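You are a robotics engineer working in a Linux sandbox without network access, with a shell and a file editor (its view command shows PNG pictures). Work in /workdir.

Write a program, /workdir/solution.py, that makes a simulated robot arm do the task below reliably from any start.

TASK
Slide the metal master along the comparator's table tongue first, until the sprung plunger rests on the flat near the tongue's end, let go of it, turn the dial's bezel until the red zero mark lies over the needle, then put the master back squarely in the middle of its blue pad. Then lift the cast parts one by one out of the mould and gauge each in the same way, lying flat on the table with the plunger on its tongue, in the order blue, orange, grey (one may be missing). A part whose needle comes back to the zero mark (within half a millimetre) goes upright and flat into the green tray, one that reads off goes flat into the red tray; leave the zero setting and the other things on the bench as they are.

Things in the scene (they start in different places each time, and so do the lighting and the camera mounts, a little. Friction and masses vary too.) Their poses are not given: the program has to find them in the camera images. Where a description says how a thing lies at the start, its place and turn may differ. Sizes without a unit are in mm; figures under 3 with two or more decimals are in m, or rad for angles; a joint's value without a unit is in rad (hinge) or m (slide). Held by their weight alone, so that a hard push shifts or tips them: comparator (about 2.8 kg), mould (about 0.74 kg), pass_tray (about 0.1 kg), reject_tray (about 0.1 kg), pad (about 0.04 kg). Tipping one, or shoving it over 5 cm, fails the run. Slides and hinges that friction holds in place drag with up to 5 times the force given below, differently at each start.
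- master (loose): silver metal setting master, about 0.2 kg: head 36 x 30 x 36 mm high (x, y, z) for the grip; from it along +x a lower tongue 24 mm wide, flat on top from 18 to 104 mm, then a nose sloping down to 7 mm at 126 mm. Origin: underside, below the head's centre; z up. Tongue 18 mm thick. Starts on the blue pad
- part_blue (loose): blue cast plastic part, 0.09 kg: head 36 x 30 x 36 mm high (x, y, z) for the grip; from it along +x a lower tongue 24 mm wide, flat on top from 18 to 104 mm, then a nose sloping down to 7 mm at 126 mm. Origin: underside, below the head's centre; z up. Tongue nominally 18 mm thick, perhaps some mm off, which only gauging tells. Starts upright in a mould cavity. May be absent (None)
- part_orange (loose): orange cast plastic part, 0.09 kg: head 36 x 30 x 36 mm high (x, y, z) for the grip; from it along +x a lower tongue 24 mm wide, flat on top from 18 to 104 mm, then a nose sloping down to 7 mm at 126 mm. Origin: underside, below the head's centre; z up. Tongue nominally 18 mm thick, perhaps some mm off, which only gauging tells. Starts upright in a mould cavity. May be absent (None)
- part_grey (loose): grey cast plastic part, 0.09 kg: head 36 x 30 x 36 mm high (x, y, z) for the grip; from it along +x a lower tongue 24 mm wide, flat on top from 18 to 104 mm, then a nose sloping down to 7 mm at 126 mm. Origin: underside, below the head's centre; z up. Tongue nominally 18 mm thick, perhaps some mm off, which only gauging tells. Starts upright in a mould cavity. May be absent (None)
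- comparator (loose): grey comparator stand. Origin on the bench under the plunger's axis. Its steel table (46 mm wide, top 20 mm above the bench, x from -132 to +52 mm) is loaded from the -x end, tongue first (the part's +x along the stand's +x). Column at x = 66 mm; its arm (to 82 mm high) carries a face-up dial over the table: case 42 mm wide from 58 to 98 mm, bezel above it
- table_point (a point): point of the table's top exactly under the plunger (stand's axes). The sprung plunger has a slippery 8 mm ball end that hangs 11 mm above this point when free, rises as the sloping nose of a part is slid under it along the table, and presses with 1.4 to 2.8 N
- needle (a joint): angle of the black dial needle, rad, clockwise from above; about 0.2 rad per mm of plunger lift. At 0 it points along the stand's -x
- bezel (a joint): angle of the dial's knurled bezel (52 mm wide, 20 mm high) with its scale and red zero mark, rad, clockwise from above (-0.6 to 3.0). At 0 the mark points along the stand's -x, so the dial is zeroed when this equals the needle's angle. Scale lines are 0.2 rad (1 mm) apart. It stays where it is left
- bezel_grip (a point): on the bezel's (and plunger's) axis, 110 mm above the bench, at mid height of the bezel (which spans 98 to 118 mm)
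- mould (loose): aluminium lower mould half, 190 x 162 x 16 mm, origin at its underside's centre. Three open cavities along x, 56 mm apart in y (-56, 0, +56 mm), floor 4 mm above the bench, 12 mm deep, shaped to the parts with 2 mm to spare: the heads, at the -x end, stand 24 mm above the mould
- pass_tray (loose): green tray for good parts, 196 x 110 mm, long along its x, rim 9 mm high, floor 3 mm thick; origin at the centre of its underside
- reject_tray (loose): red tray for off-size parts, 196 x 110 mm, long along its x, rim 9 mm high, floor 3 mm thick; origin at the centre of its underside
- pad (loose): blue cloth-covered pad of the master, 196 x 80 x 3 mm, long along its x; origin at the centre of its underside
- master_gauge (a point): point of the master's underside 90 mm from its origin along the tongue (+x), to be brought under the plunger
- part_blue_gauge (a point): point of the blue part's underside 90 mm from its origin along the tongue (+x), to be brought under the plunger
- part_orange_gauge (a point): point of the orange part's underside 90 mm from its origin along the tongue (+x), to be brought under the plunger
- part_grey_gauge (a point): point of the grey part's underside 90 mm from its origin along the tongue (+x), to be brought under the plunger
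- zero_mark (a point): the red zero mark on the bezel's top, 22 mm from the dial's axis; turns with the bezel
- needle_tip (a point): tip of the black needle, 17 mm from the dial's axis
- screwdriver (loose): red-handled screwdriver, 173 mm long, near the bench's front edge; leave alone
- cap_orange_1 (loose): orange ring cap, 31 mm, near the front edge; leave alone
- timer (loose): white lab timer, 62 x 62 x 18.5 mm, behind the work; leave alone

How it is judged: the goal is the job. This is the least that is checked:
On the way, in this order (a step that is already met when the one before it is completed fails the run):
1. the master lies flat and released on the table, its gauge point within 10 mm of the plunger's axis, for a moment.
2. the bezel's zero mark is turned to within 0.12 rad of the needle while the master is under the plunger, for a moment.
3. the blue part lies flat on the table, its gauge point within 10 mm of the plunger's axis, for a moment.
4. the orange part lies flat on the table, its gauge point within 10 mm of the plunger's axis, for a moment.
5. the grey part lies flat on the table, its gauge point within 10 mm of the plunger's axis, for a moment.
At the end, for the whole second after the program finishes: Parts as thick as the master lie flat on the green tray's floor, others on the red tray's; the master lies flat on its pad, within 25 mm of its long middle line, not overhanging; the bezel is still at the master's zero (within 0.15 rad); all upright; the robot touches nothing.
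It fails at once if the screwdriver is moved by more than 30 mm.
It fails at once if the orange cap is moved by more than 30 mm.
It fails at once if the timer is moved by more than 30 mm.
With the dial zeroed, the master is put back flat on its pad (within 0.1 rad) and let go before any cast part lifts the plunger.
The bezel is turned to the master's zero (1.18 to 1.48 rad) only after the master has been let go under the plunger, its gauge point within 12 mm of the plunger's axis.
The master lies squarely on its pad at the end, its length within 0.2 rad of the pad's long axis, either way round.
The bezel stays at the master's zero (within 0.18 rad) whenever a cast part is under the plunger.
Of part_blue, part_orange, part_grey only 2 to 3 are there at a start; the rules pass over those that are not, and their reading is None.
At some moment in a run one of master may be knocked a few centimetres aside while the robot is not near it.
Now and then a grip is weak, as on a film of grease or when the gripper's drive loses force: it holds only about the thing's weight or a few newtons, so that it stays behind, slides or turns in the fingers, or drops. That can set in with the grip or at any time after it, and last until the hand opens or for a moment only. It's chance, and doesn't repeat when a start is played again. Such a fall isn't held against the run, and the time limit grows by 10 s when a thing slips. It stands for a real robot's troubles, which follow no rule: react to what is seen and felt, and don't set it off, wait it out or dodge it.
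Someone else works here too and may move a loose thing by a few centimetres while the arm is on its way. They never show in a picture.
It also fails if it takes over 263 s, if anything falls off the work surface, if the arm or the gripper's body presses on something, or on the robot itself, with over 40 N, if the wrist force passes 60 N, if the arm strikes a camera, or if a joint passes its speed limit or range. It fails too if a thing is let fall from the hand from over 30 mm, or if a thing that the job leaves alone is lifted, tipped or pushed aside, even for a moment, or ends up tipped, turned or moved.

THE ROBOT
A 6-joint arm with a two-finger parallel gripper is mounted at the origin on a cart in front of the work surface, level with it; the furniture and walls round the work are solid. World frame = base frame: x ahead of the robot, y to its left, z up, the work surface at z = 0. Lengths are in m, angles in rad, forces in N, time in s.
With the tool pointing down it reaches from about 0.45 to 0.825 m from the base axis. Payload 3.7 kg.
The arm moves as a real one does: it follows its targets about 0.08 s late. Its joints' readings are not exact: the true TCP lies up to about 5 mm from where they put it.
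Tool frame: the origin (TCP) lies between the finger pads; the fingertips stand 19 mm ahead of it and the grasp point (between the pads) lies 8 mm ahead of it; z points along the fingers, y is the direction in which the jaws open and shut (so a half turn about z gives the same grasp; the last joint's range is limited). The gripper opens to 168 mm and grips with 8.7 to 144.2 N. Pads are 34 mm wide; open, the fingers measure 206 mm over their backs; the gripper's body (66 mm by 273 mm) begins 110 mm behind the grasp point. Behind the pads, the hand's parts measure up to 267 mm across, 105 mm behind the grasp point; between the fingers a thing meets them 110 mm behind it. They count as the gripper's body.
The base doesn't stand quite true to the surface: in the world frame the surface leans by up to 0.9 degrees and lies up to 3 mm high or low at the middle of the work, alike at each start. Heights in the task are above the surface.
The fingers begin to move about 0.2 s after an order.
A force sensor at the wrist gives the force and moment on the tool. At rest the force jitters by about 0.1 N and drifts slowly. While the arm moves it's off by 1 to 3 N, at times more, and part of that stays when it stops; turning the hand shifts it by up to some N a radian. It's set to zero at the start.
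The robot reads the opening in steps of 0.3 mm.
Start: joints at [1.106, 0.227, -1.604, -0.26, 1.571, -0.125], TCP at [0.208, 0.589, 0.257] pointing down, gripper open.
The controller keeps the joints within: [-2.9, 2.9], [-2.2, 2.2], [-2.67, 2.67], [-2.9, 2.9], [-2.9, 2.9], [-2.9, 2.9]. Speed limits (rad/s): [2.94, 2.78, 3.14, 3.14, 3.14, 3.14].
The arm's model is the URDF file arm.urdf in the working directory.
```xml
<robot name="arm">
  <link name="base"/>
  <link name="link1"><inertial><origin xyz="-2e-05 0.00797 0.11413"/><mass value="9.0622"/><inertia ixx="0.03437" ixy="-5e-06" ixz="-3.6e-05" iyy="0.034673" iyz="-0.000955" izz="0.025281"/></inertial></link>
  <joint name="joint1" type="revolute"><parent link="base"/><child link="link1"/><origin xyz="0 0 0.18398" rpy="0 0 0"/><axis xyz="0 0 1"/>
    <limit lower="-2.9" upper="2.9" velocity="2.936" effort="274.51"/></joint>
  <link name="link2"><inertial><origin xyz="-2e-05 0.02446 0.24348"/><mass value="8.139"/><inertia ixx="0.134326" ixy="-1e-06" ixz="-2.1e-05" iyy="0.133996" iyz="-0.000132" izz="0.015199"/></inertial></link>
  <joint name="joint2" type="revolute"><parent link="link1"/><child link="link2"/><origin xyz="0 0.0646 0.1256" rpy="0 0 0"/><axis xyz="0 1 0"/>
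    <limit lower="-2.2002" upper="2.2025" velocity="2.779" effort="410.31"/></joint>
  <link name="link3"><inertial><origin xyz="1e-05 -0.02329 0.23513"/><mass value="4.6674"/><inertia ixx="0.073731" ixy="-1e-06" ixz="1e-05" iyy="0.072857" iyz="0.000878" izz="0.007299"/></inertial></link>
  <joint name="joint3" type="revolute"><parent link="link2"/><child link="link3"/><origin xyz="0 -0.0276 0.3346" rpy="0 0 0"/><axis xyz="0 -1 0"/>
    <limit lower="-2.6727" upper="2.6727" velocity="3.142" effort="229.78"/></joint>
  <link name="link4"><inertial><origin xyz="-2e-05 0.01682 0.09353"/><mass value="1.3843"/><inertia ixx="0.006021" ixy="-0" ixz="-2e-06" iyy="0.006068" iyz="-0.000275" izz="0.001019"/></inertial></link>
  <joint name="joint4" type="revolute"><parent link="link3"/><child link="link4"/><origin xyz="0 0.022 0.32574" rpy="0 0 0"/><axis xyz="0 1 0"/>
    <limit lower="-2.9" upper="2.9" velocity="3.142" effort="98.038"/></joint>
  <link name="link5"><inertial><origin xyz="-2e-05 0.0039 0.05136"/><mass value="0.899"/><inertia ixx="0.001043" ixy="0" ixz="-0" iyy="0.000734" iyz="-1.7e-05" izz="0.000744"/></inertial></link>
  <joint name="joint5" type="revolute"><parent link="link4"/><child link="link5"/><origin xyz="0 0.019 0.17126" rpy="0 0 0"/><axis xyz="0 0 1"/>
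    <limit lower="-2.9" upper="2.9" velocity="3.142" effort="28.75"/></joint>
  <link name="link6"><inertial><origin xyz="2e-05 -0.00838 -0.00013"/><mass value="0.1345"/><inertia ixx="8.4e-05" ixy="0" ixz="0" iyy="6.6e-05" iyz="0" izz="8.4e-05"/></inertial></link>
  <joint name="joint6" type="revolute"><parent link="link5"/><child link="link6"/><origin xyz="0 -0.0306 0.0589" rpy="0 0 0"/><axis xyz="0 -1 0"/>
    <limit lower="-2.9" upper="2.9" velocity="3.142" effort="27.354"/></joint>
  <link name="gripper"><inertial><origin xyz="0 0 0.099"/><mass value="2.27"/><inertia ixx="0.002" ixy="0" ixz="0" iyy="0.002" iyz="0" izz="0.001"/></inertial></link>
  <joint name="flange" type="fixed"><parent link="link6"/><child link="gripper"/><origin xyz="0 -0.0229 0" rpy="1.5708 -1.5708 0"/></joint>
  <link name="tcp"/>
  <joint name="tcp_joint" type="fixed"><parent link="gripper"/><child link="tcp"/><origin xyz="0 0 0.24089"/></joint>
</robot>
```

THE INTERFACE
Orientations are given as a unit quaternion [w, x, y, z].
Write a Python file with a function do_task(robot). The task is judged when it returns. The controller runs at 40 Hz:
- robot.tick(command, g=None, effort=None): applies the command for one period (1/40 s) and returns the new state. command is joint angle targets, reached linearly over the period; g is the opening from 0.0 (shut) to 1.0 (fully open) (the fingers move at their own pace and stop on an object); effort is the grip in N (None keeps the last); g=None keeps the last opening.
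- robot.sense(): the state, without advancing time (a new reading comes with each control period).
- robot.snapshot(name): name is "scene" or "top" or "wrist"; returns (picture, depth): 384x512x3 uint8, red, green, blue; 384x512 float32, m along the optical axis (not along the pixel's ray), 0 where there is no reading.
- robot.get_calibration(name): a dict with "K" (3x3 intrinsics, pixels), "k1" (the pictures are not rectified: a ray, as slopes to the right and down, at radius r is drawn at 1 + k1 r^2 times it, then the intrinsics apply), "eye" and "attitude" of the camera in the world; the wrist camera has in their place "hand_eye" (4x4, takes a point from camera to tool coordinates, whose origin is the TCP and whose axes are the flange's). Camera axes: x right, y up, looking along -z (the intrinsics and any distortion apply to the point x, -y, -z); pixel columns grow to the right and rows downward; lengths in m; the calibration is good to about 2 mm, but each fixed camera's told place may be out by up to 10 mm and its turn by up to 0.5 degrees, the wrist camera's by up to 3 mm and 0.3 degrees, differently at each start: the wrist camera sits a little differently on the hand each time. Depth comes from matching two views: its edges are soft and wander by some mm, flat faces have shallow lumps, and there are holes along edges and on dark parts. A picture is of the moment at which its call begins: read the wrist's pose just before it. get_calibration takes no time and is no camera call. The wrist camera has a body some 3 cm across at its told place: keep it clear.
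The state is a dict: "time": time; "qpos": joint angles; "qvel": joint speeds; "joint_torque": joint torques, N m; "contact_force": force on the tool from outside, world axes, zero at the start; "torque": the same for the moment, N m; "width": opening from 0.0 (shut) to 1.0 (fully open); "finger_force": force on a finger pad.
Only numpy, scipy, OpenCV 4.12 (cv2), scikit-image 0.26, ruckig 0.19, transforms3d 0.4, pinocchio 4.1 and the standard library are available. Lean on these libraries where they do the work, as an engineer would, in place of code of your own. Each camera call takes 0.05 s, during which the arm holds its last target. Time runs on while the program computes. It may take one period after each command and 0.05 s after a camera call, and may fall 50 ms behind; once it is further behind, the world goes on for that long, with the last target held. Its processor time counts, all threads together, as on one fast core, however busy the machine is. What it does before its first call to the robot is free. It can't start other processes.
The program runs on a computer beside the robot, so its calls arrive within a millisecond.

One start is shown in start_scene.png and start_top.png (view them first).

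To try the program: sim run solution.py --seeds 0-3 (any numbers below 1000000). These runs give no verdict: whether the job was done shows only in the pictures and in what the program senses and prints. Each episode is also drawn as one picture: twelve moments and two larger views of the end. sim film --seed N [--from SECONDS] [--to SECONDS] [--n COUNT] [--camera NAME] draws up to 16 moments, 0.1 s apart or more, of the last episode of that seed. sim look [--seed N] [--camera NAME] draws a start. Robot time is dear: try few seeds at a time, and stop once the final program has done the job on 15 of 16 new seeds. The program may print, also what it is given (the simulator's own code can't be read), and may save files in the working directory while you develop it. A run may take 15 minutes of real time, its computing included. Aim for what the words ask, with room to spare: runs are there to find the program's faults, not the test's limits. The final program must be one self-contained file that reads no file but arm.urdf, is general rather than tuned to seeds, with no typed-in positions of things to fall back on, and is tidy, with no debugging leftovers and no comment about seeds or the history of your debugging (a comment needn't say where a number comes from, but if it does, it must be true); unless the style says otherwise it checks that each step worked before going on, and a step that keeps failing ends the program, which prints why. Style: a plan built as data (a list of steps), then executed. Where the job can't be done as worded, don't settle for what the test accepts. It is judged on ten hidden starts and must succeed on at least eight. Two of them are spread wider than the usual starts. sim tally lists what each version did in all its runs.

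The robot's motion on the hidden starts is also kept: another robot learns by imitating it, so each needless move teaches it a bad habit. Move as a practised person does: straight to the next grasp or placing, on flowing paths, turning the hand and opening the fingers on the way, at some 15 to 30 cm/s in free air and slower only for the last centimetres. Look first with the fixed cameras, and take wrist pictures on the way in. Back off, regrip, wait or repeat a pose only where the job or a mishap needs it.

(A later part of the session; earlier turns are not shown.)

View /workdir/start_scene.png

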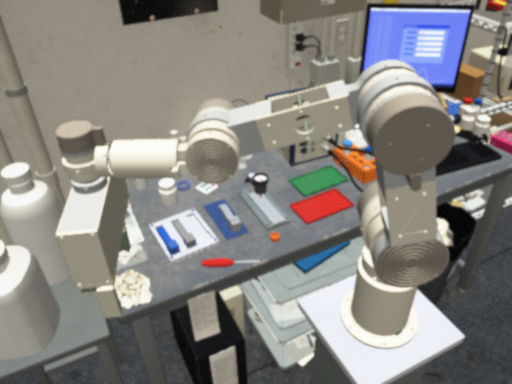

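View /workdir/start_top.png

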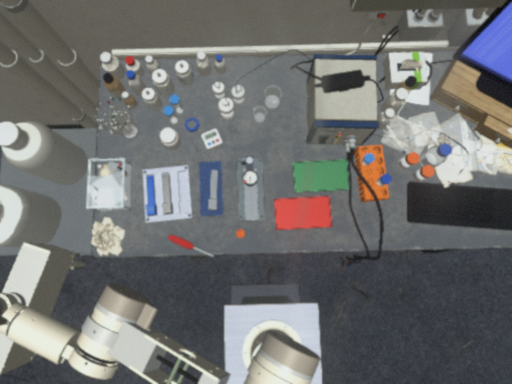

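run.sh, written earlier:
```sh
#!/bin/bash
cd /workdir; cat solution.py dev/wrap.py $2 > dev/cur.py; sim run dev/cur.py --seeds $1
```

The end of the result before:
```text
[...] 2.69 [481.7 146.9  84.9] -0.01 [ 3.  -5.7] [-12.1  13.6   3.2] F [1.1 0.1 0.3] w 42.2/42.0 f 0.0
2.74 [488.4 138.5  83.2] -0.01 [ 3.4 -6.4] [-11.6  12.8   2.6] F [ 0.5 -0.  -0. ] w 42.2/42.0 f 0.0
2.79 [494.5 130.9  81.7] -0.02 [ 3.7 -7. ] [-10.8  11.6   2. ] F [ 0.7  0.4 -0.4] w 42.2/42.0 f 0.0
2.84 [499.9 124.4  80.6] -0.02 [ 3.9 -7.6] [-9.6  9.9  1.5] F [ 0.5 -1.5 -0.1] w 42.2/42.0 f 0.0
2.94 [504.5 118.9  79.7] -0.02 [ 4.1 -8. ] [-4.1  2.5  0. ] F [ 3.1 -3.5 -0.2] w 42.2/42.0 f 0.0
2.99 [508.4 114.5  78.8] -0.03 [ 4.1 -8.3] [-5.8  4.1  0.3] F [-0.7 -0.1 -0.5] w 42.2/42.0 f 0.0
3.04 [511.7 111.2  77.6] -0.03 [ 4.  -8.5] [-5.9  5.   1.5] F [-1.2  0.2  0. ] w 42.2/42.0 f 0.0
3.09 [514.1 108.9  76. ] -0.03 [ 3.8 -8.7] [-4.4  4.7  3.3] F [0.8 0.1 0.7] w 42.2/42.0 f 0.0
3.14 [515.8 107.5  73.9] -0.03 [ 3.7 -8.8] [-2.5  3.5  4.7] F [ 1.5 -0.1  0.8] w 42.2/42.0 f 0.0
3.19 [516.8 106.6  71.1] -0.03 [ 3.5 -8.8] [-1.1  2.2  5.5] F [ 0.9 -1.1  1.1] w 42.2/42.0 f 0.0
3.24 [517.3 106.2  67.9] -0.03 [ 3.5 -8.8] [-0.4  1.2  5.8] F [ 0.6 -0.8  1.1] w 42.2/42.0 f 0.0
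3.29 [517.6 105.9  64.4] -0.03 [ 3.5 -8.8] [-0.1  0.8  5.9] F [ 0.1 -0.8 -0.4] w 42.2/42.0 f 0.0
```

```bash
cd /workdir && cat > dev/e.py <<'E'
from ed import Ed
with Ed() as rep:
    rep.between("    def descend(self, pose):","        if self.held:\n            arm.feel(give",'''    def descend(self, pose, snug=False):
        """Line up over a pose and come down to it; into a snug place only once the hand is steady."""
        arm = self.arm
        height = arm.goal[2] - pose[2, 3]
        arm.glide(frame(z=height) @ pose, FREE)
        if snug:
            arm.glide(pose, WARY, delay=arm.time_left)
        else:
            arm.glide(pose, FINE if height < 60 * MM else BRISK, delay=max(arm.time_left - 0.35, 0))
''')
    rep('''        return min(clearance(pose, PART_BOXES, self.parts), self.room(pose @ grip.hand, grip.span + RELEASE))
''','''        return min(self.gap(pose) - PART_MARGIN, self.room(pose @ grip.hand, grip.span + RELEASE))

    def gap(self, pose):
        return clearance(pose, PART_BOXES, self.parts)
''')
    rep('''        place = scene.poses[home] @ place
        if Obstacles(scene, without=name).room_to_lay(place, grip) < LEAST_ROOM:
''','''        place, there = scene.poses[home] @ place, Obstacles(scene, without=name)
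        if there.room_to_lay(place, grip) < LEAST_ROOM - MM:
''')
    rep("self.descend(self.holding(place @ frame(z=0.5 * MM)))","self.descend(self.holding(place @ frame(z=0.5 * MM)), snug=there.gap(place) < 7 * MM)")
    rep("np.array([32, -32, 0, 8, -8]) * MM","np.array([33, -33, 0, 7, -7]) * MM")
    rep.between("LOW_MARGIN, TALL_MARGIN =","\n\nclass Mishap",'''
# Room to leave
HEADROOM = 12 * MM                 # over everything while travelling
LOW_MARGIN = 8 * MM                # from clutter, whose place is only roughly known
TALL_MARGIN = 13 * MM              # from clutter that the gripper's body could meet
PART_MARGIN = 5 * MM               # between parts laid side by side
AMPLE_ROOM = 2 * MM                # wanted beyond those margins
LEAST_ROOM = -4 * MM               # accepted if there is no better way
''')
E
python dev/e.py; sed -n 22,70p solution.py; python -W ignore dev/pl.py 13
```

```text
cv2.setNumThreads(1)

MM = 1e-3
DT = 1 / 40
TRIES = 6

# Arm and hand
MODEL = pin.buildModelFromUrdf("arm.urdf")
DATA = MODEL.createData()
TCP = MODEL.getFrameId("tcp")
FLIP = np.diag([1.0, -1.0, -1.0, 1.0])
JOINT_RANGE = np.array([2.88, 2.18, 2.662, 2.88, 2.88, 2.88])
PLANNED_RANGE = JOINT_RANGE - (0.05, 0.05, 0.022, 0.05, 0.05, 0.05)
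SHOULDER_OFFSET = 78 * MM          # of the arm's plane from the base axis
REACH = (0.40, 0.82)               # of the upright hand, just above the bench
STROKE = 168 * MM
FINGERTIP = 19 * MM
RELEASE = 7 * MM                   # how far the fingers open to let go
GRIP_FORCE, BEZEL_FORCE, LOOSE_FORCE = 60.0, 40.0, 12.0
BUMP_FORCE, TOUCH_FORCE, GIVE_FORCE, LANDED_FORCE = 20.0, 10.0, 3.0, 1.5

Pace = namedtuple("Pace", "speed acceleration jerk")
FREE, BRISK, SLIDE = Pace(0.26, 0.7, 3.0), Pace(0.16, 0.5, 2.5), Pace(0.12, 0.3, 1.2)
FINE, WARY = Pace(0.08, 0.4, 1.8), Pace(0.05, 0.2, 0.8)
CREEP = 5 * MM                     # per second, when feeling for the ground
SERVO_YIELD = 0.0035               # s^2: how far the arm falls behind for its acceleration
TURN_RADIUS = 0.17                 # a turn of the hand counts as an arc of this radius

# Things
CAST_PARTS = ("blue", "orange", "grey")
PARTS = ("master",) + CAST_PARTS
HEAD_TOP, TONGUE_TOP, NOSE_X, GAUGE_X, MIDDLE_X = 36 * MM, 18 * MM, 126 * MM, 90 * MM, 54 * MM
MIDDLE = (MIDDLE_X, 0)
TABLE_TOP, NEEDLE_TOP, BEZEL_TOP = 20 * MM, 113 * MM, 118 * MM
BEZEL_WIDTH, BEZEL_OPENING, BEZEL_DEPTH = 52 * MM, 80 * MM, 15 * MM
LEAST_GAP = 12 * MM                # between a nose and the plunger's axis, to pass it sideways
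FLOOR = 3 * MM                     # top of the pad and of a tray's floor
RAD_PER_MM = 0.2
TOLERANCE = 0.5 * RAD_PER_MM

# Room to leave
HEADROOM = 12 * MM                 # over everything while travelling
LOW_MARGIN = 8 * MM                # from clutter, whose place is only roughly known
TALL_MARGIN = 13 * MM              # from clutter that the gripper's body could meet
PART_MARGIN = 5 * MM               # between parts laid side by side
AMPLE_ROOM = 2 * MM                # wanted beyond those margins
LEAST_ROOM = -4 * MM               # accepted if there is no better way


[ 0.644 -0.034] M-1/0.00 | [ 0.543 -0.209] g+0 y-1 r+9  g+1 y-1 r+8  g+1 y-1 r-2  | [ 0.416 -0.232] g+0 y-1 r+9  g+0 y-1 r+9  g+0 y+1 r+1   0.470
[0.556 0.054] M+0/0.00 | [ 0.603 -0.143] g+0 y-1 r+9  g+0 y-1 r+9  g+1 y-1 r-2  | [ 0.443 -0.184] g+0 y-1 r+9  g+0 y-1 r+9  g+0 y+1 r+1   0.460
[0.6   0.101] M+0/0.00 | [ 0.393 -0.222] g+0 y-1 r+9  g+0 y-1 r+9  g+0 y+1 r+1  | [ 0.59  -0.129] g+0 y-1 r+9  g+0 y-1 r+9  g+1 y-1 r-2   0.396
[ 0.582 -0.025] M+0/0.00 | [ 0.528 -0.218] g+0 y-1 r+9  g+1 y-1 r+6  g+1 y-1 r-2  | [ 0.397 -0.219] g+0 y-1 r+9  g+0 y-1 r+9  g+0 y+1 r+1   0.434
[0.62  0.075] M+0/0.00 | [ 0.575 -0.12 ] g+0 y-1 r+3  g+0 y-1 r+9  g+1 y+1 r-1  | [ 0.42  -0.152] g+0 y-1 r+9  g+0 y-1 r+9  g+0 y+1 r+1   0.438
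[ 0.626 -0.009] M+0/0.00 | [ 0.402 -0.197] g+0 y-1 r+9  g+0 y-1 r+9  g+0 y+1 r+1  | [ 0.526 -0.197] g+0 y-1 r+9  g+1 y-1 r+9  g+0 y+1 r-1   0.480
[0.59  0.053] M+0/0.00 | [ 0.589 -0.17 ] g+0 y-1 r+9  g+0 y-1 r+2  g+1 y-1 r-2  | [ 0.428 -0.217] g+0 y-1 r+9  g+0 y-1 r+9  g+0 y+1 r+1   0.479
[0.668 0.081] M+0/0.00 | [ 0.435 -0.165] g+0 y-1 r+9  g+0 y-1 r+9  g+0 y+1 r+1  | [ 0.592 -0.094] g+0 y-1 r+4  g+0 y-1 r+9  g-1 y+1 r-1   0.373
[0.567 0.052] M+0/0.00 | [ 0.43 -0.2 ] g+0 y-1 r+9  g+0 y-1 r+9  g+0 y+1 r+1  | [ 0.612 -0.126] g+0 y-1 r+9  g+0 y-1 r+4  g+1 y-1 r-2   0.414
[0.573 0.05 ] M+0/0.00 | [ 0.406 -0.118] g+0 y-1 r+9  g+0 y+1 r+9  g+1 y-1 r-2  | [ 0.535 -0.128] g+0 y-1 r+9  g+0 y-1 r+9  g+0 y+1 r+1   0.427
[0.673 0.042] M+0/0.00 | [ 0.53  -0.169] g+0 y-1 r+3  g+0 y-1 r+9  g+0 y+1 r+1  | [ 0.403 -0.176] g+0 y-1 r+9  g+0 y+1 r+9  g-1 y+1 r-2   0.440
[0.635 0.024] M+0/0.00 | [ 0.601 -0.157] g+0 y-1 r+9  g+0 y-1 r+9  g-1 y+1 r-2  | [ 0.432 -0.154] g+0 y-1 r+9  g+0 y-1 r+9  g+0 y+1 r+1   0.482
[0.65  0.083] M+0/0.00 | [ 0.49  -0.086] g+0 y-1 r+9  g+0 y-1 r+9  g+0 y+1 r+1  | [ 0.612 -0.095] g+0 y-1 r+9  g+0 y-1 r+9  g+1 y-1 r-2   0.441
[ 0.624 -0.002] M+0/0.00 | [ 0.418 -0.17 ] g+0 y-1 r+2  g+0 y-1 r+9  g+0 y+1 r+1  | [ 0.588 -0.181] g+0 y-1 r+3  g+1 y-1 r+9  g+1 y-1 r-2   0.526
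[0.633 0.075] M+0/0.00 | [ 0.438 -0.193] g+0 y-1 r+9  g+0 y-1 r+3  g+0 y+1 r+1  | [ 0.582 -0.182] g+0 y-1 r+4  g+1 y-1 r+7  g+1 y-1 r-2   0.471
[0.539 0.007] M+0/0.00 | [ 0.492 -0.182] g+0 y-1 r+9  g+0 y-1 r+9  g+0 y+1 r-0  | [ 0.613 -0.192] g+1 y-1 r+9  g+1 y-1 r+2  g+1 y-1 r-2   0.513
[ 0.62  -0.027] M-1/0.00 | [ 0.381 -0.228] g+0 y-1 r+9  g+0 y+1 r+2  g-1 y+1 r-2  | [ 0.589 -0.21 ] g+1 y-1 r+4  g+1 y-1 r+5  FAIL         0.442
[ 0.626 -0.029] M+0/0.00 | [ 0.4   -0.215] g+0 y-1 r+9  g+0 y-1 r+9  g+0 y+1 r+1  | [ 0.523 -0.199] g+0 y-1 r+9  g+1 y-1 r+3  g+1 y-1 r-2   0.449
[0.57  0.063] M+0/0.00 | [ 0.393 -0.234] g+0 y-1 r+9  g+0 y-1 r+9  g+0 y+1 r+1  | [ 0.593 -0.141] g+0 y-1 r+9  g+0 y-1 r+9  g+1 y-1 r-2   0.466
[0.579 0.125] M+0/0.00 | [ 0.482 -0.11 ] g+0 y-1 r+9  g+0 y-1 r+3  g+0 y+1 r+1  | [ 0.641 -0.112] g+0 y-1 r+9  g+0 y-1 r+6  g-1 y+1 r+1   0.457
[ 0.633 -0.011] M+0/0.00 | [ 0.405 -0.231] g+0 y-1 r+9  g+0 y-1 r+9  g+0 y+1 r+1  | [ 0.54  -0.202] g+0 y-1 r+9  g+1 y-1 r+5  g+1 y-1 r-2   0.463
[ 0.554 -0.012] M-1/0.00 | [ 0.513 -0.195] g+0 y-1 r+9  g+0 y-1 r+6  g+0 y+1 r+1  | [ 0.388 -0.19 ] g+0 y-1 r+9  g+0 y+1 r+9  g+1 y-1 r-2   0.474
[0.632 0.067] M+0/0.00 | [ 0.443 -0.109] g+0 y-1 r+9  g+0 y-1 r+9  g+0 y+1 r+1  | [ 0.621 -0.142] g+0 y-1 r+9  g+0 y-1 r+7  g+1 y-1 r-2   0.467
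[0.596 0.066] M+0/0.00 | [ 0.488 -0.175] g+0 y-1 r+9  g+0 y-1 r+9  g+0 y+1 r+1  | [ 0.625 -0.143] g+0 y-1 r+9  g+0 y-1 r+3  g+1 y-1 r-2   0.468
[0.586 0.025] M+0/0.00 | [ 0.536 -0.154] g+0 y-1 r+6  g+1 y-1 r+9  g+0 y+1 r+1  | [ 0.392 -0.186] g+0 y-1 r+9  g+0 y+1 r+9  g-1 y+1 r-2   0.481
[0.612 0.06 ] M+0/0.00 | [ 0.385 -0.215] g+0 y-1 r+9  g+0 y-1 r+9  g+0 y+1 r+1  | [ 0.583 -0.124] g+0 y-1 r+9  g+0 y-1 r+9  g+1 y-1 r-2   0.469
[0.627 0.085] M+0/0.00 | [ 0.588 -0.14 ] g+0 y-1 r+9  g+0 y-1 r+9  g+1 y-1 r-2  | [ 0.458 -0.185] g+0 y-1 r+9  g+0 y-1 r+9  g+0 y+1 r+1   0.437
[0.612 0.095] M+0/0.00 | [ 0.399 -0.17 ] g+0 y-1 r+9  g+0 y+1 r+9  g+1 y-1 r-2  | [ 0.639 -0.169] g+1 y-1 r+9  g+1 y-1 r+4  FAIL         0.353
[0.648 0.078] M+0/0.00 | [ 0.476 -0.109] g+0 y-1 r+9  g+0 y-1 r+9  g+0 y+1 r+1  | [ 0.628 -0.163] g+1 y-1 r+9  g+1 y-1 r+5  FAIL         0.402
[0.639 0.077] M+0/0.00 | [ 0.427 -0.113] g+0 y-1 r+8  g+0 y-1 r+9  g+0 y+1 r+1  | [ 0.633 -0.164] g+1 y-1 r+9  g+1 y-1 r+5  FAIL         0.389
[0.555 0.056] M+0/0.00 | [ 0.607 -0.115] g+0 y-1 r+9  g+0 y-1 r+5  g+1 y-1 r-2  | [ 0.386 -0.216] g+0 y-1 r+9  g+0 y+1 r+9  g-1 y+1 r-2   0.489
[0.672 0.013] M+0/0.00 | [ 0.492 -0.155] g+0 y-1 r+9  g+0 y-1 r+9  g+0 y+1 r+1  | [ 0.619 -0.157] g+0 y-1 r+3  g+0 y-1 r+3  g+1 y-1 r-2   0.484
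```

```bash
cd /workdir && sim run solution.py --seeds 101,104-106
```

```text
seed 101: ran (41.89 s, 2.57 s of it while the program computed)
  peaks (forces smoothed over 0.04 s; joint_speed as a share of its limit): {'wrist_N': 9.07, 'joint_speed': 0.61}; upsets: ['master knocked at 30.2 s']
  printed:
    dial zeroed at 1.33 rad, needle at 1.33 rad
    blue reads -0.11 mm: green tray
    orange reads +3.87 mm: red tray
    stow orange: the grip gave way
    stow orange: the grip gave way
    stow orange: there is nowhere to put the orange part down
    stow orange: there is nowhere to put the orange part down
    stow orange: there is nowhere to put the orange part down
    stow orange: there is nowhere to put the orange part down
    stopping: stow orange failed 6 times
seed 104: ran (55.15 s, 0.4 s of it while the program computed)
  peaks (forces smoothed over 0.04 s; joint_speed as a share of its limit): {'wrist_N': 14.17, 'joint_speed': 0.59}; upsets: ['master knocked at 33.1 s']
  printed:
    dial zeroed at 1.32 rad, needle at 1.34 rad
    blue reads -0.08 mm: green tray
    orange reads +3.92 mm: red tray
    gauge grey: the grip gave way
    grey reads -0.07 mm: green tray
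    the master has been knocked aside
    stow master: master is not where it should be
    done
seed 105: ran (68.74 s, 0.24 s of it while the program computed)
  peaks (forces smoothed over 0.04 s; joint_speed as a share of its limit): {'wrist_N': 20.98, 'joint_speed': 0.57}; upsets: ['comparator was moved 29 mm at 7.5 s', 'master knocked at 48.1 s']
  printed:
    gauge master: the master part slipped in the fingers
    gauge master: comparator is not where it should be
    gauge master: the master part slipped in the fingers
    gauge master: the master part slipped in the fingers
    dial zeroed at 1.33 rad, needle at 1.33 rad
    blue reads -0.12 mm: green tray
    orange reads +3.88 mm: red tray
    grey reads -0.11 mm: green tray
    the master has been knocked aside
    done
seed 106: ran (43.39 s, 0.52 s of it while the program computed)
  peaks (forces smoothed over 0.04 s; joint_speed as a share of its limit): {'wrist_N': 18.48, 'joint_speed': 0.61}
  printed:
    dial zeroed at 1.34 rad, needle at 1.33 rad
    blue reads -0.16 mm: green tray
    gauge grey: the grip gave way
    grey reads -0.16 mm: green tray
    done
seed 101 drawn, picture: /workdir/pics/film_65_101.png
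seed 104 drawn, picture: /workdir/pics/film_65_104.png
seed 105 drawn, picture: /workdir/pics/film_65_105.png
seed 106 drawn, picture: /workdir/pics/film_65_106.png
4 run
```

```bash
cd /workdir && sim film --seed 101 --from 35.5 --to 39.5 --n 16 --camera wrist; sim film --seed 105 --from 3 --to 21 --n 16 --camera wrist;  sim film --seed 104 --from 46 --to 55 --n 16 --camera wrist; sim tally | tail -4
```

View /workdir/pics/part_3_101.png

View /workdir/pics/part_4_105.png

View /workdir/pics/part_5_104.png

```text
picture: /workdir/pics/part_3_101.png
picture: /workdir/pics/part_4_105.png
picture: /workdir/pics/part_5_104.png
version 13, dev/cur.py: 1 runs, on seeds 14; peak wrist force 12 N, highest fall 0 mm, largest shift of a thing to be left alone 0 mm
version 14, solution.py: 4 runs, on seeds 100-103; peak wrist force 39 N, highest fall 1 mm, largest shift of a thing to be left alone 1 mm
version 15, dev/cur.py: 1 runs, on seeds 101; peak wrist force 40 N, highest fall 0 mm, largest shift of a thing to be left alone 0 mm
version 16, solution.py as it stands: 4 runs, on seeds 101,104-106; peak wrist force 21 N, highest fall 1 mm, largest shift of a thing to be left alone 0 mm
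```

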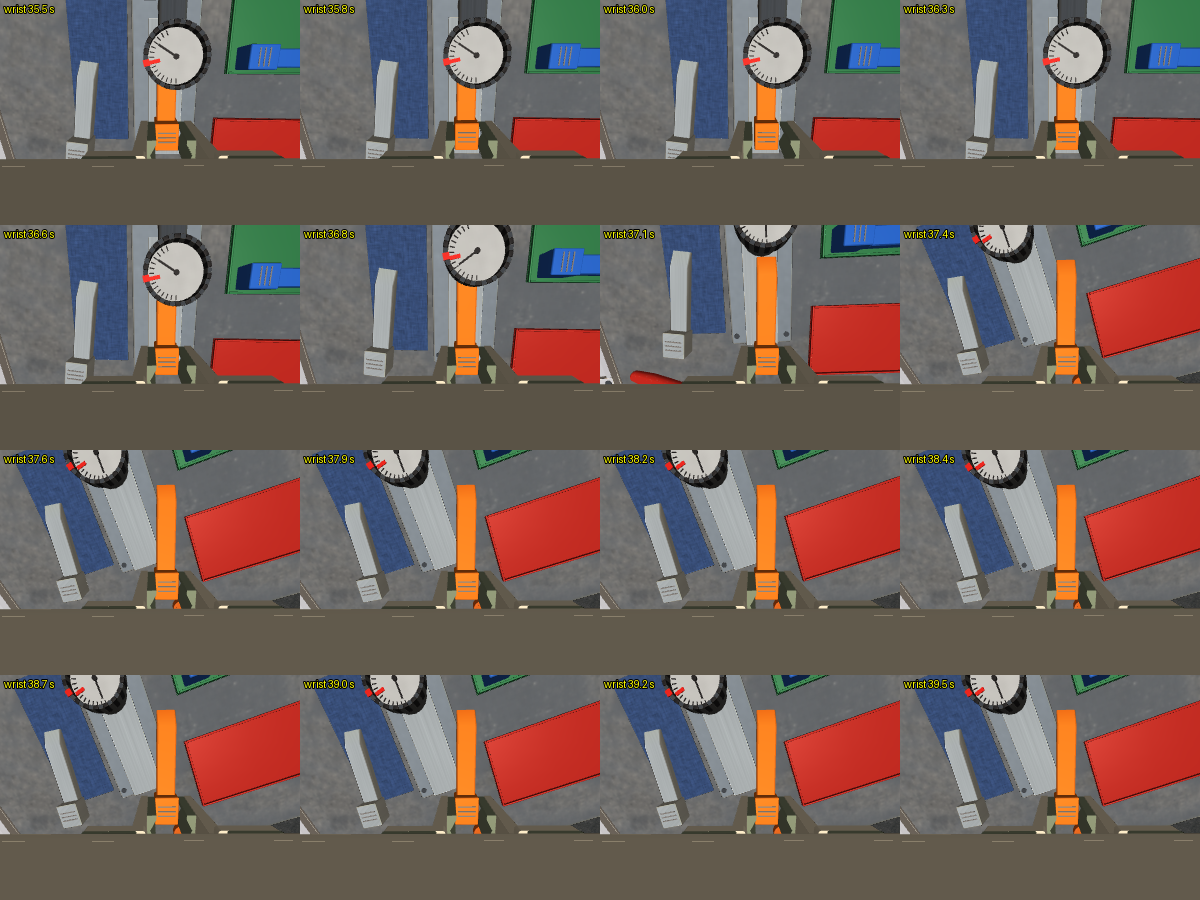

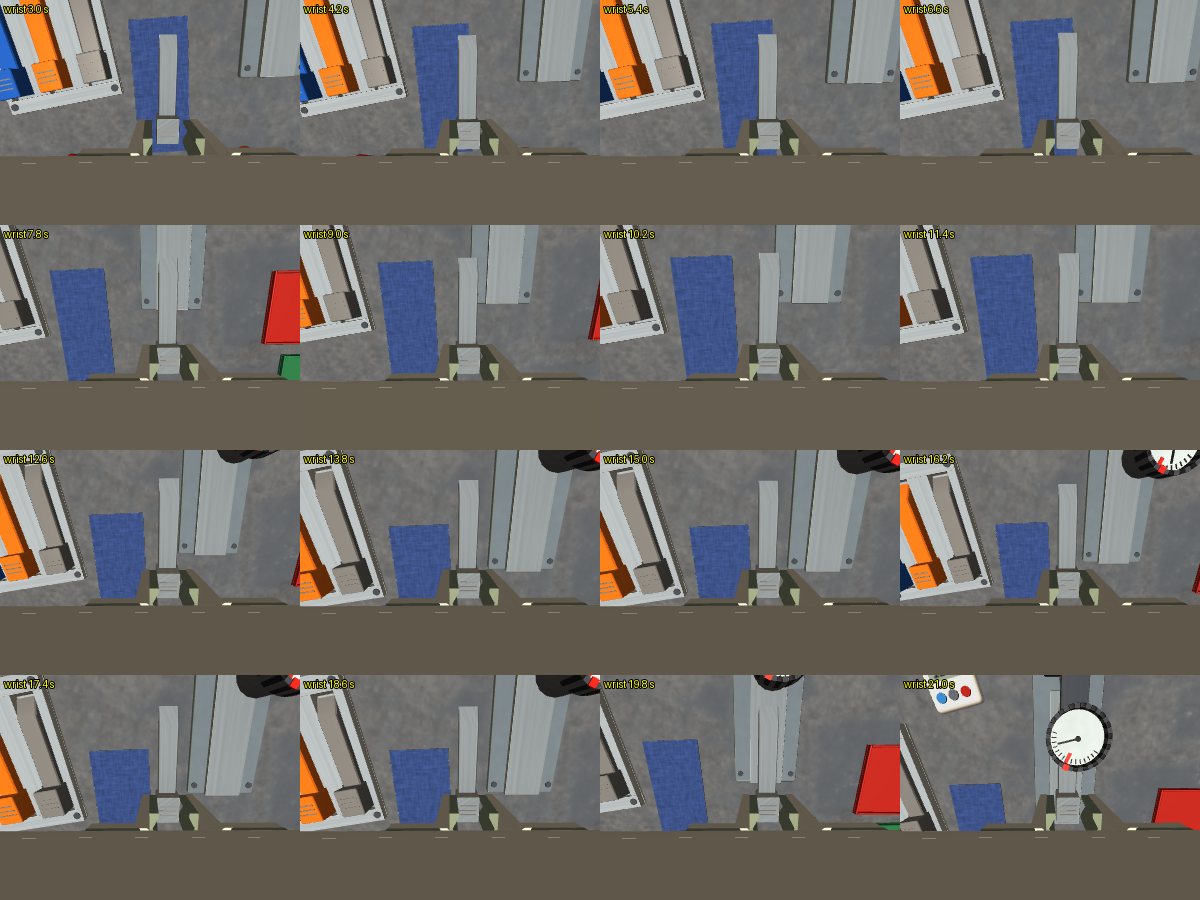

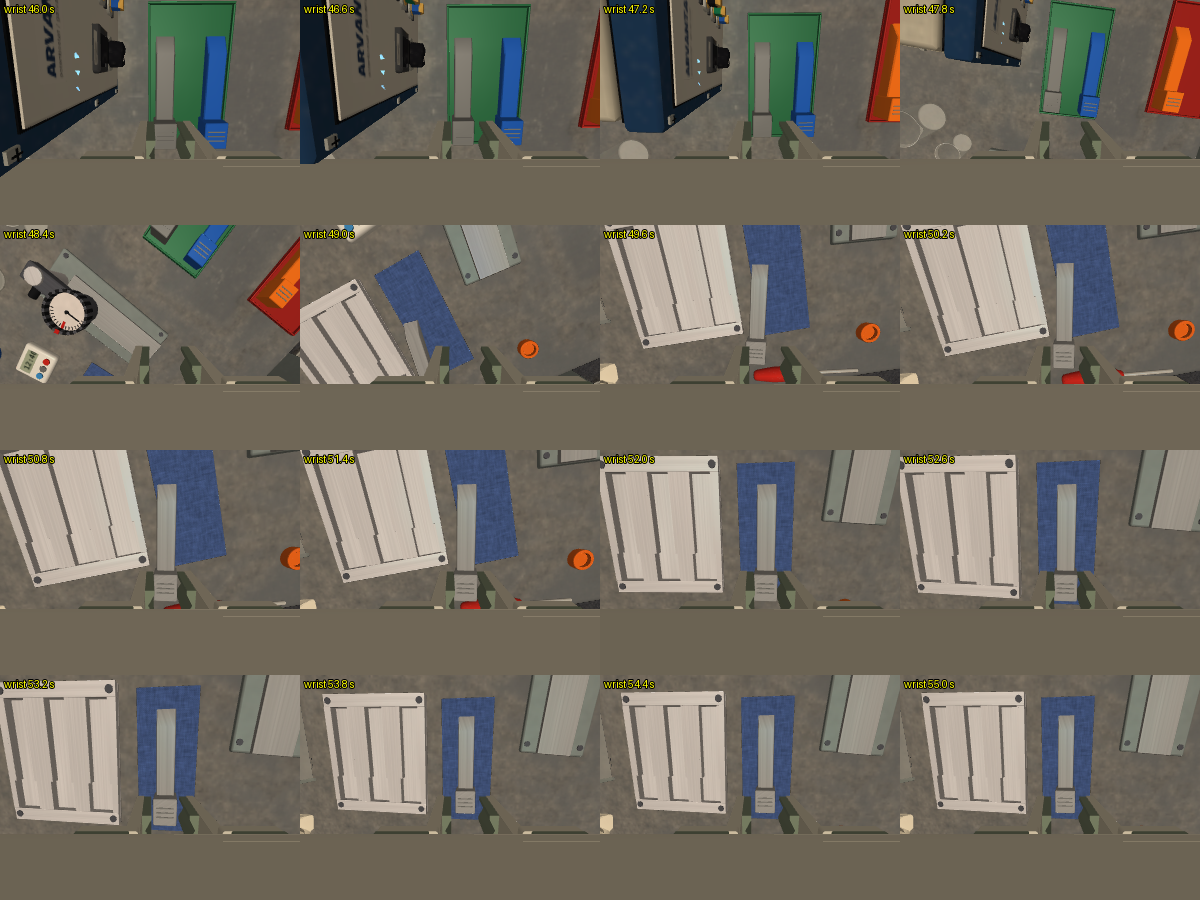

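```bash
cd /workdir && dev/run.sh 105
```

```text
seed 105: ran (67.74 s, 0.44 s of it while the program computed)
  peaks (forces smoothed over 0.04 s; joint_speed as a share of its limit): {'wrist_N': 19.63, 'joint_speed': 0.46}; upsets: ['comparator was moved 29 mm at 4.3 s', 'master knocked at 44.3 s']
  printed:
      4.63 gauge master: comparator is not where it should be
      7.91   grip master [0.    0.016 0.08  0.039]
      8.66 gauge master: the grip gave way
      8.91   hold [ 9.200e-01 -2.180e+00  5.200e-01 -1.460e+00  1.000e-02  6.173e+01
      3.900e-01]
     11.23   grip master [0.    0.016 0.08  0.037]
     18.36 dial zeroed at 1.33 rad, needle at 1.33 rad
     29.13 blue reads -0.15 mm: green tray
     39.56 orange reads +3.84 mm: red tray
     49.53 grey reads -0.15 mm: green tray
     49.53   grip grey [0.    0.016 0.08  0.042]
     52.58 stow grey: the grip gave way
     52.83   hold [  0.94  -3.61   0.74  -2.9   -0.28 149.03  -3.73]
     56.73   grip grey [0.    0.022 0.08  0.042]
     60.71 the master has been knocked aside
     60.71   grip master [0.    0.022 0.4   0.042]
     66.36 done
    log 3216_1032
    {'master': 17.6, 'blue': 18.0, 'orange': 21.9, 'grey': 17.8}
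    hold min agree 0.92 max dev [  3.6   0.9   2.9   0.3 149.    9.1]
seed 105 drawn, picture: /workdir/pics/film_66_105.png
1 run
```

```bash
cd /workdir && cat > dev/t4.py <<'E'
from ld import *
d=load('3216_1032');L=Lens(d['cal']['wrist']);ims=[]
for n,s,p,poses in d['pics'][2:]:
    if s['time']>8:break
    v=View(*p,L,hand_pose(s['qpos'])@FLIP@d['hand_eye']).find_bench(np.eye(4),.012)
    old=poses['comparator'];a=fit_edges(v,FACES['comparator'],v.on_bench(old));b=locate_fixture(v,FACES['comparator'],old,.06,.3)
    m=match_faces(v,FACES['comparator'],v.on_bench(old),.06,.3)
    print('%.2f'%s['time'],old[:2,3],round(yaw_of(old),3),'|',a[0][:2,3],round(a[1],2),'|',m[:2,3],round(yaw_of(m),3),'|',b[0][:2,3],round(yaw_of(b[0]),3),round(b[1],2))
    im=p[0][:290,:,::-1].copy()
    for face in FACES['comparator']:
        for u in L.project(apply(inv(v.pose)@b[0],np.c_[face.edge[:,:2],np.full(len(face.edge),face.top)])):cv2.circle(im,tuple(u.astype(int).tolist()),1,(0,0,255),-1)
    ims.append(im)
print(d['poses']['comparator'][:2,3],yaw_of(d['poses']['comparator']))
while len(ims)%3:ims.append(0*ims[0])
cv2.imwrite('o.png',np.vstack([np.hstack(ims[i:i+3]) for i in range(0,len(ims),3)]))
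E
python -W ignore dev/t4.py; python dev/lg.py 3216_1032 51.9 56.8 4 | cut -c1-130;python -W ignore dev/t4.py >/dev/null
```

View /workdir/o.png

```text
1.58 [0.646 0.047] 0.001 | [0.646 0.047] 0.0 | [0.586 0.101] -0.299 | [0.586 0.101] -0.299 0.0
2.48 [0.633 0.036] 0.001 | [0.634 0.039] 0.67 | [0.633 0.039] 0.001 | [0.634 0.039] 0.005 0.67
4.01 [0.633 0.036] 0.001 | [0.634 0.038] 0.64 | [0.633 0.039] 0.001 | [0.635 0.038] 0.004 0.65
4.63 [0.633 0.036] 0.001 | [0.633 0.036] 0.0 | [0.582 0.057] 0.001 | [0.582 0.057] 0.004 0.51
7.86 [0.633 0.036] 0.001 | [0.633 0.036] 0.0 | [0.654 0.057] 0.001 | [0.657 0.057] -0.0 0.65
7.91 [0.657 0.057] -0.0 | [0.657 0.057] 0.65 | [0.657 0.057] -0.0 | [0.657 0.057] 0.004 0.65
[0.658 0.057] 0.0004919713121460953
51.98 [518.8  55.6  66.4] -0.00 [81.  -7.9] [ 7.1  1.7 -4.9] F [ 0.8  0.1 -2.2] w 29.8/0.0 f 59.9
52.08 [507.9  51.7  74.2] -0.03 [80.8 -7.8] [ 7.   4.1 -8.2] F [ 0.9  0.8 -1.6] w 29.8/0.0 f 59.9
52.18 [496.6  43.2  83.8] -0.09 [80.4 -7.4] [ 7.4  8.  -9.4] F [ 0.7  0.6 -1.6] w 29.8/0.0 f 59.9
52.28 [484.6  29.6  92.5] -0.19 [79.8 -6.8] [ 8.6 12.4 -7.6] F [ 0.8  2.5 -1.6] w 29.8/0.0 f 59.9
52.38 [471.9  11.8  98. ] -0.32 [78.9 -6.1] [10.1 15.4 -3.8] F [ 0.9  0.5 -0.5] w 29.8/0.0 f 59.9
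52.48 [458.8  -8.3 100.2] -0.47 [77.9 -5.2] [10.9 16.6 -0.5] F [ 1.3  0.5 -1. ] w 29.8/0.0 f 59.9
52.58 [445.4 -29.1 100.9] -0.62 [76.9 -4.3] [10.6 16.6  0.3] F [ 0.7 -1.3 -1.1] w 29.8/0.0 f 25.3
52.68 [436.2 -43.6 101.1] -0.72 [76.2 -3.7] [ 6.5 10.8  0.1] F [-1.5 -2.3 -1.1] w 29.8/0.0 f 60.0
52.78 [431.6 -50.9 101.1] -0.77 [75.9 -3.4] [2.7 3.6 0.5] F [-1.4 -3.  -0.6] w 29.8/0.0 f 60.0
52.93 [430.3 -53.3 101.1] -0.79 [75.7 -3.3] [-0.1 -0.5  0.5] F [ 0.  -1.6 -1.1] w 29.8/0.0 f 60.0
53.03 [431.9 -53.6 101.1] -0.80 [75.7 -3.3] [-1.6  0.3 -0. ] F [ 0.2 -0.5  0.5] w 29.8/0.0 f 60.0
53.13 [437.3 -52.8 101.1] -0.80 [75.6 -3.3] [-4.8 -0.2 -0.1] F [-1.  -1.3  0.9] w 29.8/0.0 f 60.0
53.23 [447.1 -51.2 101.1] -0.80 [75.5 -3.5] [-7.9 -0.9  0.2] F [-0.3 -0.8 -1.2] w 29.8/0.0 f 60.0
53.33 [460.4 -48.8 101.1] -0.80 [75.3 -3.7] [-10.2  -1.5   0.1] F [-0.4 -1.  -1.1] w 29.8/0.0 f 60.0
53.43 [475.4 -46.2 101.1] -0.80 [75.1 -3.9] [-11.2  -1.6  -0.2] F [ 0.1 -0.8 -0.2] w 29.8/0.0 f 60.0
53.53 [491.  -43.5 101.1] -0.80 [75.  -4.2] [-11.6  -1.4  -0.7] F [-0.2 -0.7 -0.7] w 29.8/0.0 f 60.0
53.63 [506.6 -40.7 101.1] -0.80 [74.8 -4.4] [-11.8  -1.3  -1.1] F [ 0.9 -0.7 -1.5] w 29.8/0.0 f 60.0
53.73 [522.4 -37.9 101.1] -0.80 [74.6 -4.7] [-11.8  -1.2  -1.2] F [ 0.4  0.1 -1.7] w 29.8/0.0 f 60.0
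53.83 [538.1 -35.1 101.1] -0.80 [74.4 -4.9] [-11.8  -1.2  -1.2] F [ 1.3 -1.4 -0.8] w 29.8/0.0 f 60.0
53.93 [553.9 -32.4 101.1] -0.80 [74.2 -5.1] [-11.8  -1.1  -1.3] F [ 0.1 -1.9 -1.1] w 29.8/0.0 f 60.0
54.03 [568.9 -29.7 101.1] -0.80 [74.  -5.4] [-11.2  -1.   -1.3] F [-0.1 -1.  -1.6] w 29.8/0.0 f 60.0
54.13 [581.7 -27.5 101.1] -0.80 [73.9 -5.6] [-9.3 -0.6 -1.6] F [ 0.8 -0.9 -0.6] w 29.8/0.0 f 60.0
54.23 [590.5 -25.9 101.1] -0.80 [73.7 -5.7] [-6.3  0.1 -2.1] F [ 1.1 -0.2 -0.4] w 29.8/0.0 f 60.0
54.33 [595.1 -25.1 101.1] -0.80 [73.7 -5.8] [-3.3  0.8 -2.5] F [ 1.4 -0.1 -1.4] w 29.8/0.0 f 60.0
54.43 [596.8 -24.8 101. ] -0.80 [73.7 -5.8] [-1.4  0.8 -1.8] F [ 1.  -0.4 -1.3] w 29.8/0.0 f 12.0
54.53 [597.2 -24.7 100.4] -0.80 [73.7 -5.8] [-0.4  0.4  0.1] F [ 0.4 -0.6 -0.6] w 29.8/0.0 f 12.0
54.63 [597.4 -24.7  98.5] -0.80 [73.7 -5.8] [-0.2  0.3  2. ] F [ 0.1 -0.4 -0.9] w 29.8/0.0 f 12.0
54.73 [597.4 -24.7  95.2] -0.80 [73.7 -5.8] [0.9 0.1 4.2] F [ 0.9 -0.8 -0.5] w 29.8/0.0 f 12.0
54.83 [597.4 -24.7  90.9] -0.80 [73.7 -5.8] [0.9 0.1 4.6] F [ 0.4 -0.6 -0.8] w 29.8/0.0 f 12.0
54.93 [597.4 -24.7  86.1] -0.80 [73.7 -5.8] [0.2 0.2 3.9] F [ 0.7 -0.8 -1. ] w 29.8/0.0 f 12.0
55.03 [597.4 -24.7  81.1] -0.80 [73.7 -5.8] [-0.1  0.3  3.4] F [ 0.5 -0.6 -0.9] w 29.8/0.0 f 12.0
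55.13 [597.4 -24.7  76.1] -0.80 [73.7 -5.8] [-0.1  0.3  3.4] F [ 0.4 -0.9 -0.9] w 29.8/0.0 f 12.0
55.23 [597.4 -24.7  71.1] -0.80 [73.7 -5.8] [-0.   0.2  3.5] F [ 0.6 -0.7 -0.7] w 29.8/0.0 f 12.0
55.33 [597.4 -24.7  66.1] -0.80 [73.7 -5.8] [0.  0.1 3.6] F [ 0.8 -0.5 -1.2] w 29.8/0.0 f 12.0
55.43 [597.4 -24.7  61.1] -0.80 [73.7 -5.8] [0.  0.1 3.7] F [ 0.6 -0.  -0.9] w 29.8/0.0 f 12.0
55.53 [597.4 -24.7  56.1] -0.80 [73.7 -5.8] [0.2 0.  3.8] F [-0.2 -0.1  1.5] w 29.8/0.0 f 12.0
55.63 [597.4 -24.7  51.2] -0.80 [73.7 -5.8] [0.3 0.  3.9] F [ 0.3 -0.1  0.9] w 29.8/0.0 f 12.0
55.73 [597.4 -24.7  46.8] -0.80 [73.7 -5.8] [0.1 0.1 3.3] F [ 0.1 -0.1  0.2] w 29.8/0.0 f 12.0
55.83 [597.4 -24.7  43.6] -0.80 [73.7 -5.8] [-0.1  0.1  2. ] F [-0.1 -0.1  0.8] w 29.8/0.0 f 12.0
55.93 [597.1 -24.5  45.3] -0.80 [74.3 -5.9] [ 0.8 -0.2 -1.2] F [-0.4 -0.1 15.4] w 29.8/0.0 f 12.0
56.03 [596.8 -24.3  46.5] -0.80 [74.3 -5.9] [ 0.1 -0.2 -2. ] F [ 0.3 -0.7 -1.3] w 29.8/0.0 f 12.0
56.13 [596.6 -24.2  47.3] -0.80 [74.3 -5.9] [-0.1 -0.2 -1.4] F [ 0.  -0.6 -1.3] w 29.8/0.0 f 12.0
56.23 [596.5 -24.2  47.5] -0.80 [74.3 -5.9] [ 0.1 -0.3 -0.2] F [ 0.4 -0.7 -1. ] w 29.8/0.0 f 12.0
56.33 [596.5 -24.2  47.6] -0.80 [74.3 -5.9] [ 0.1 -0.3  0.1] F [ 0.4 -0.6 -1.1] w 29.8/0.0 f 12.0
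56.43 [596.5 -24.2  47.6] -0.80 [74.3 -5.9] [ 0.  -0.3 -0. ] F [ 0.5 -0.6 -1.1] w 29.8/0.0 f 12.0
56.53 [596.5 -24.2  47.1] -0.80 [74.3 -5.9] [-0.  -0.3  0.4] F [ 0.4 -0.5 -1. ] w 29.8/37.0 f 12.0
56.63 [596.5 -24.2  46.6] -0.80 [74.3 -5.9] [-0.2 -0.3  0.7] F [ 0.5 -0.5 -1. ] w 29.8/37.0 f 12.0
56.73 [596.5 -24.2  46.5] -0.80 [74.3 -5.9] [ 0.1 -0.3  0.5] F [ 0.7 -0.5 -0. ] w 35.8/37.0 f 0.0
```

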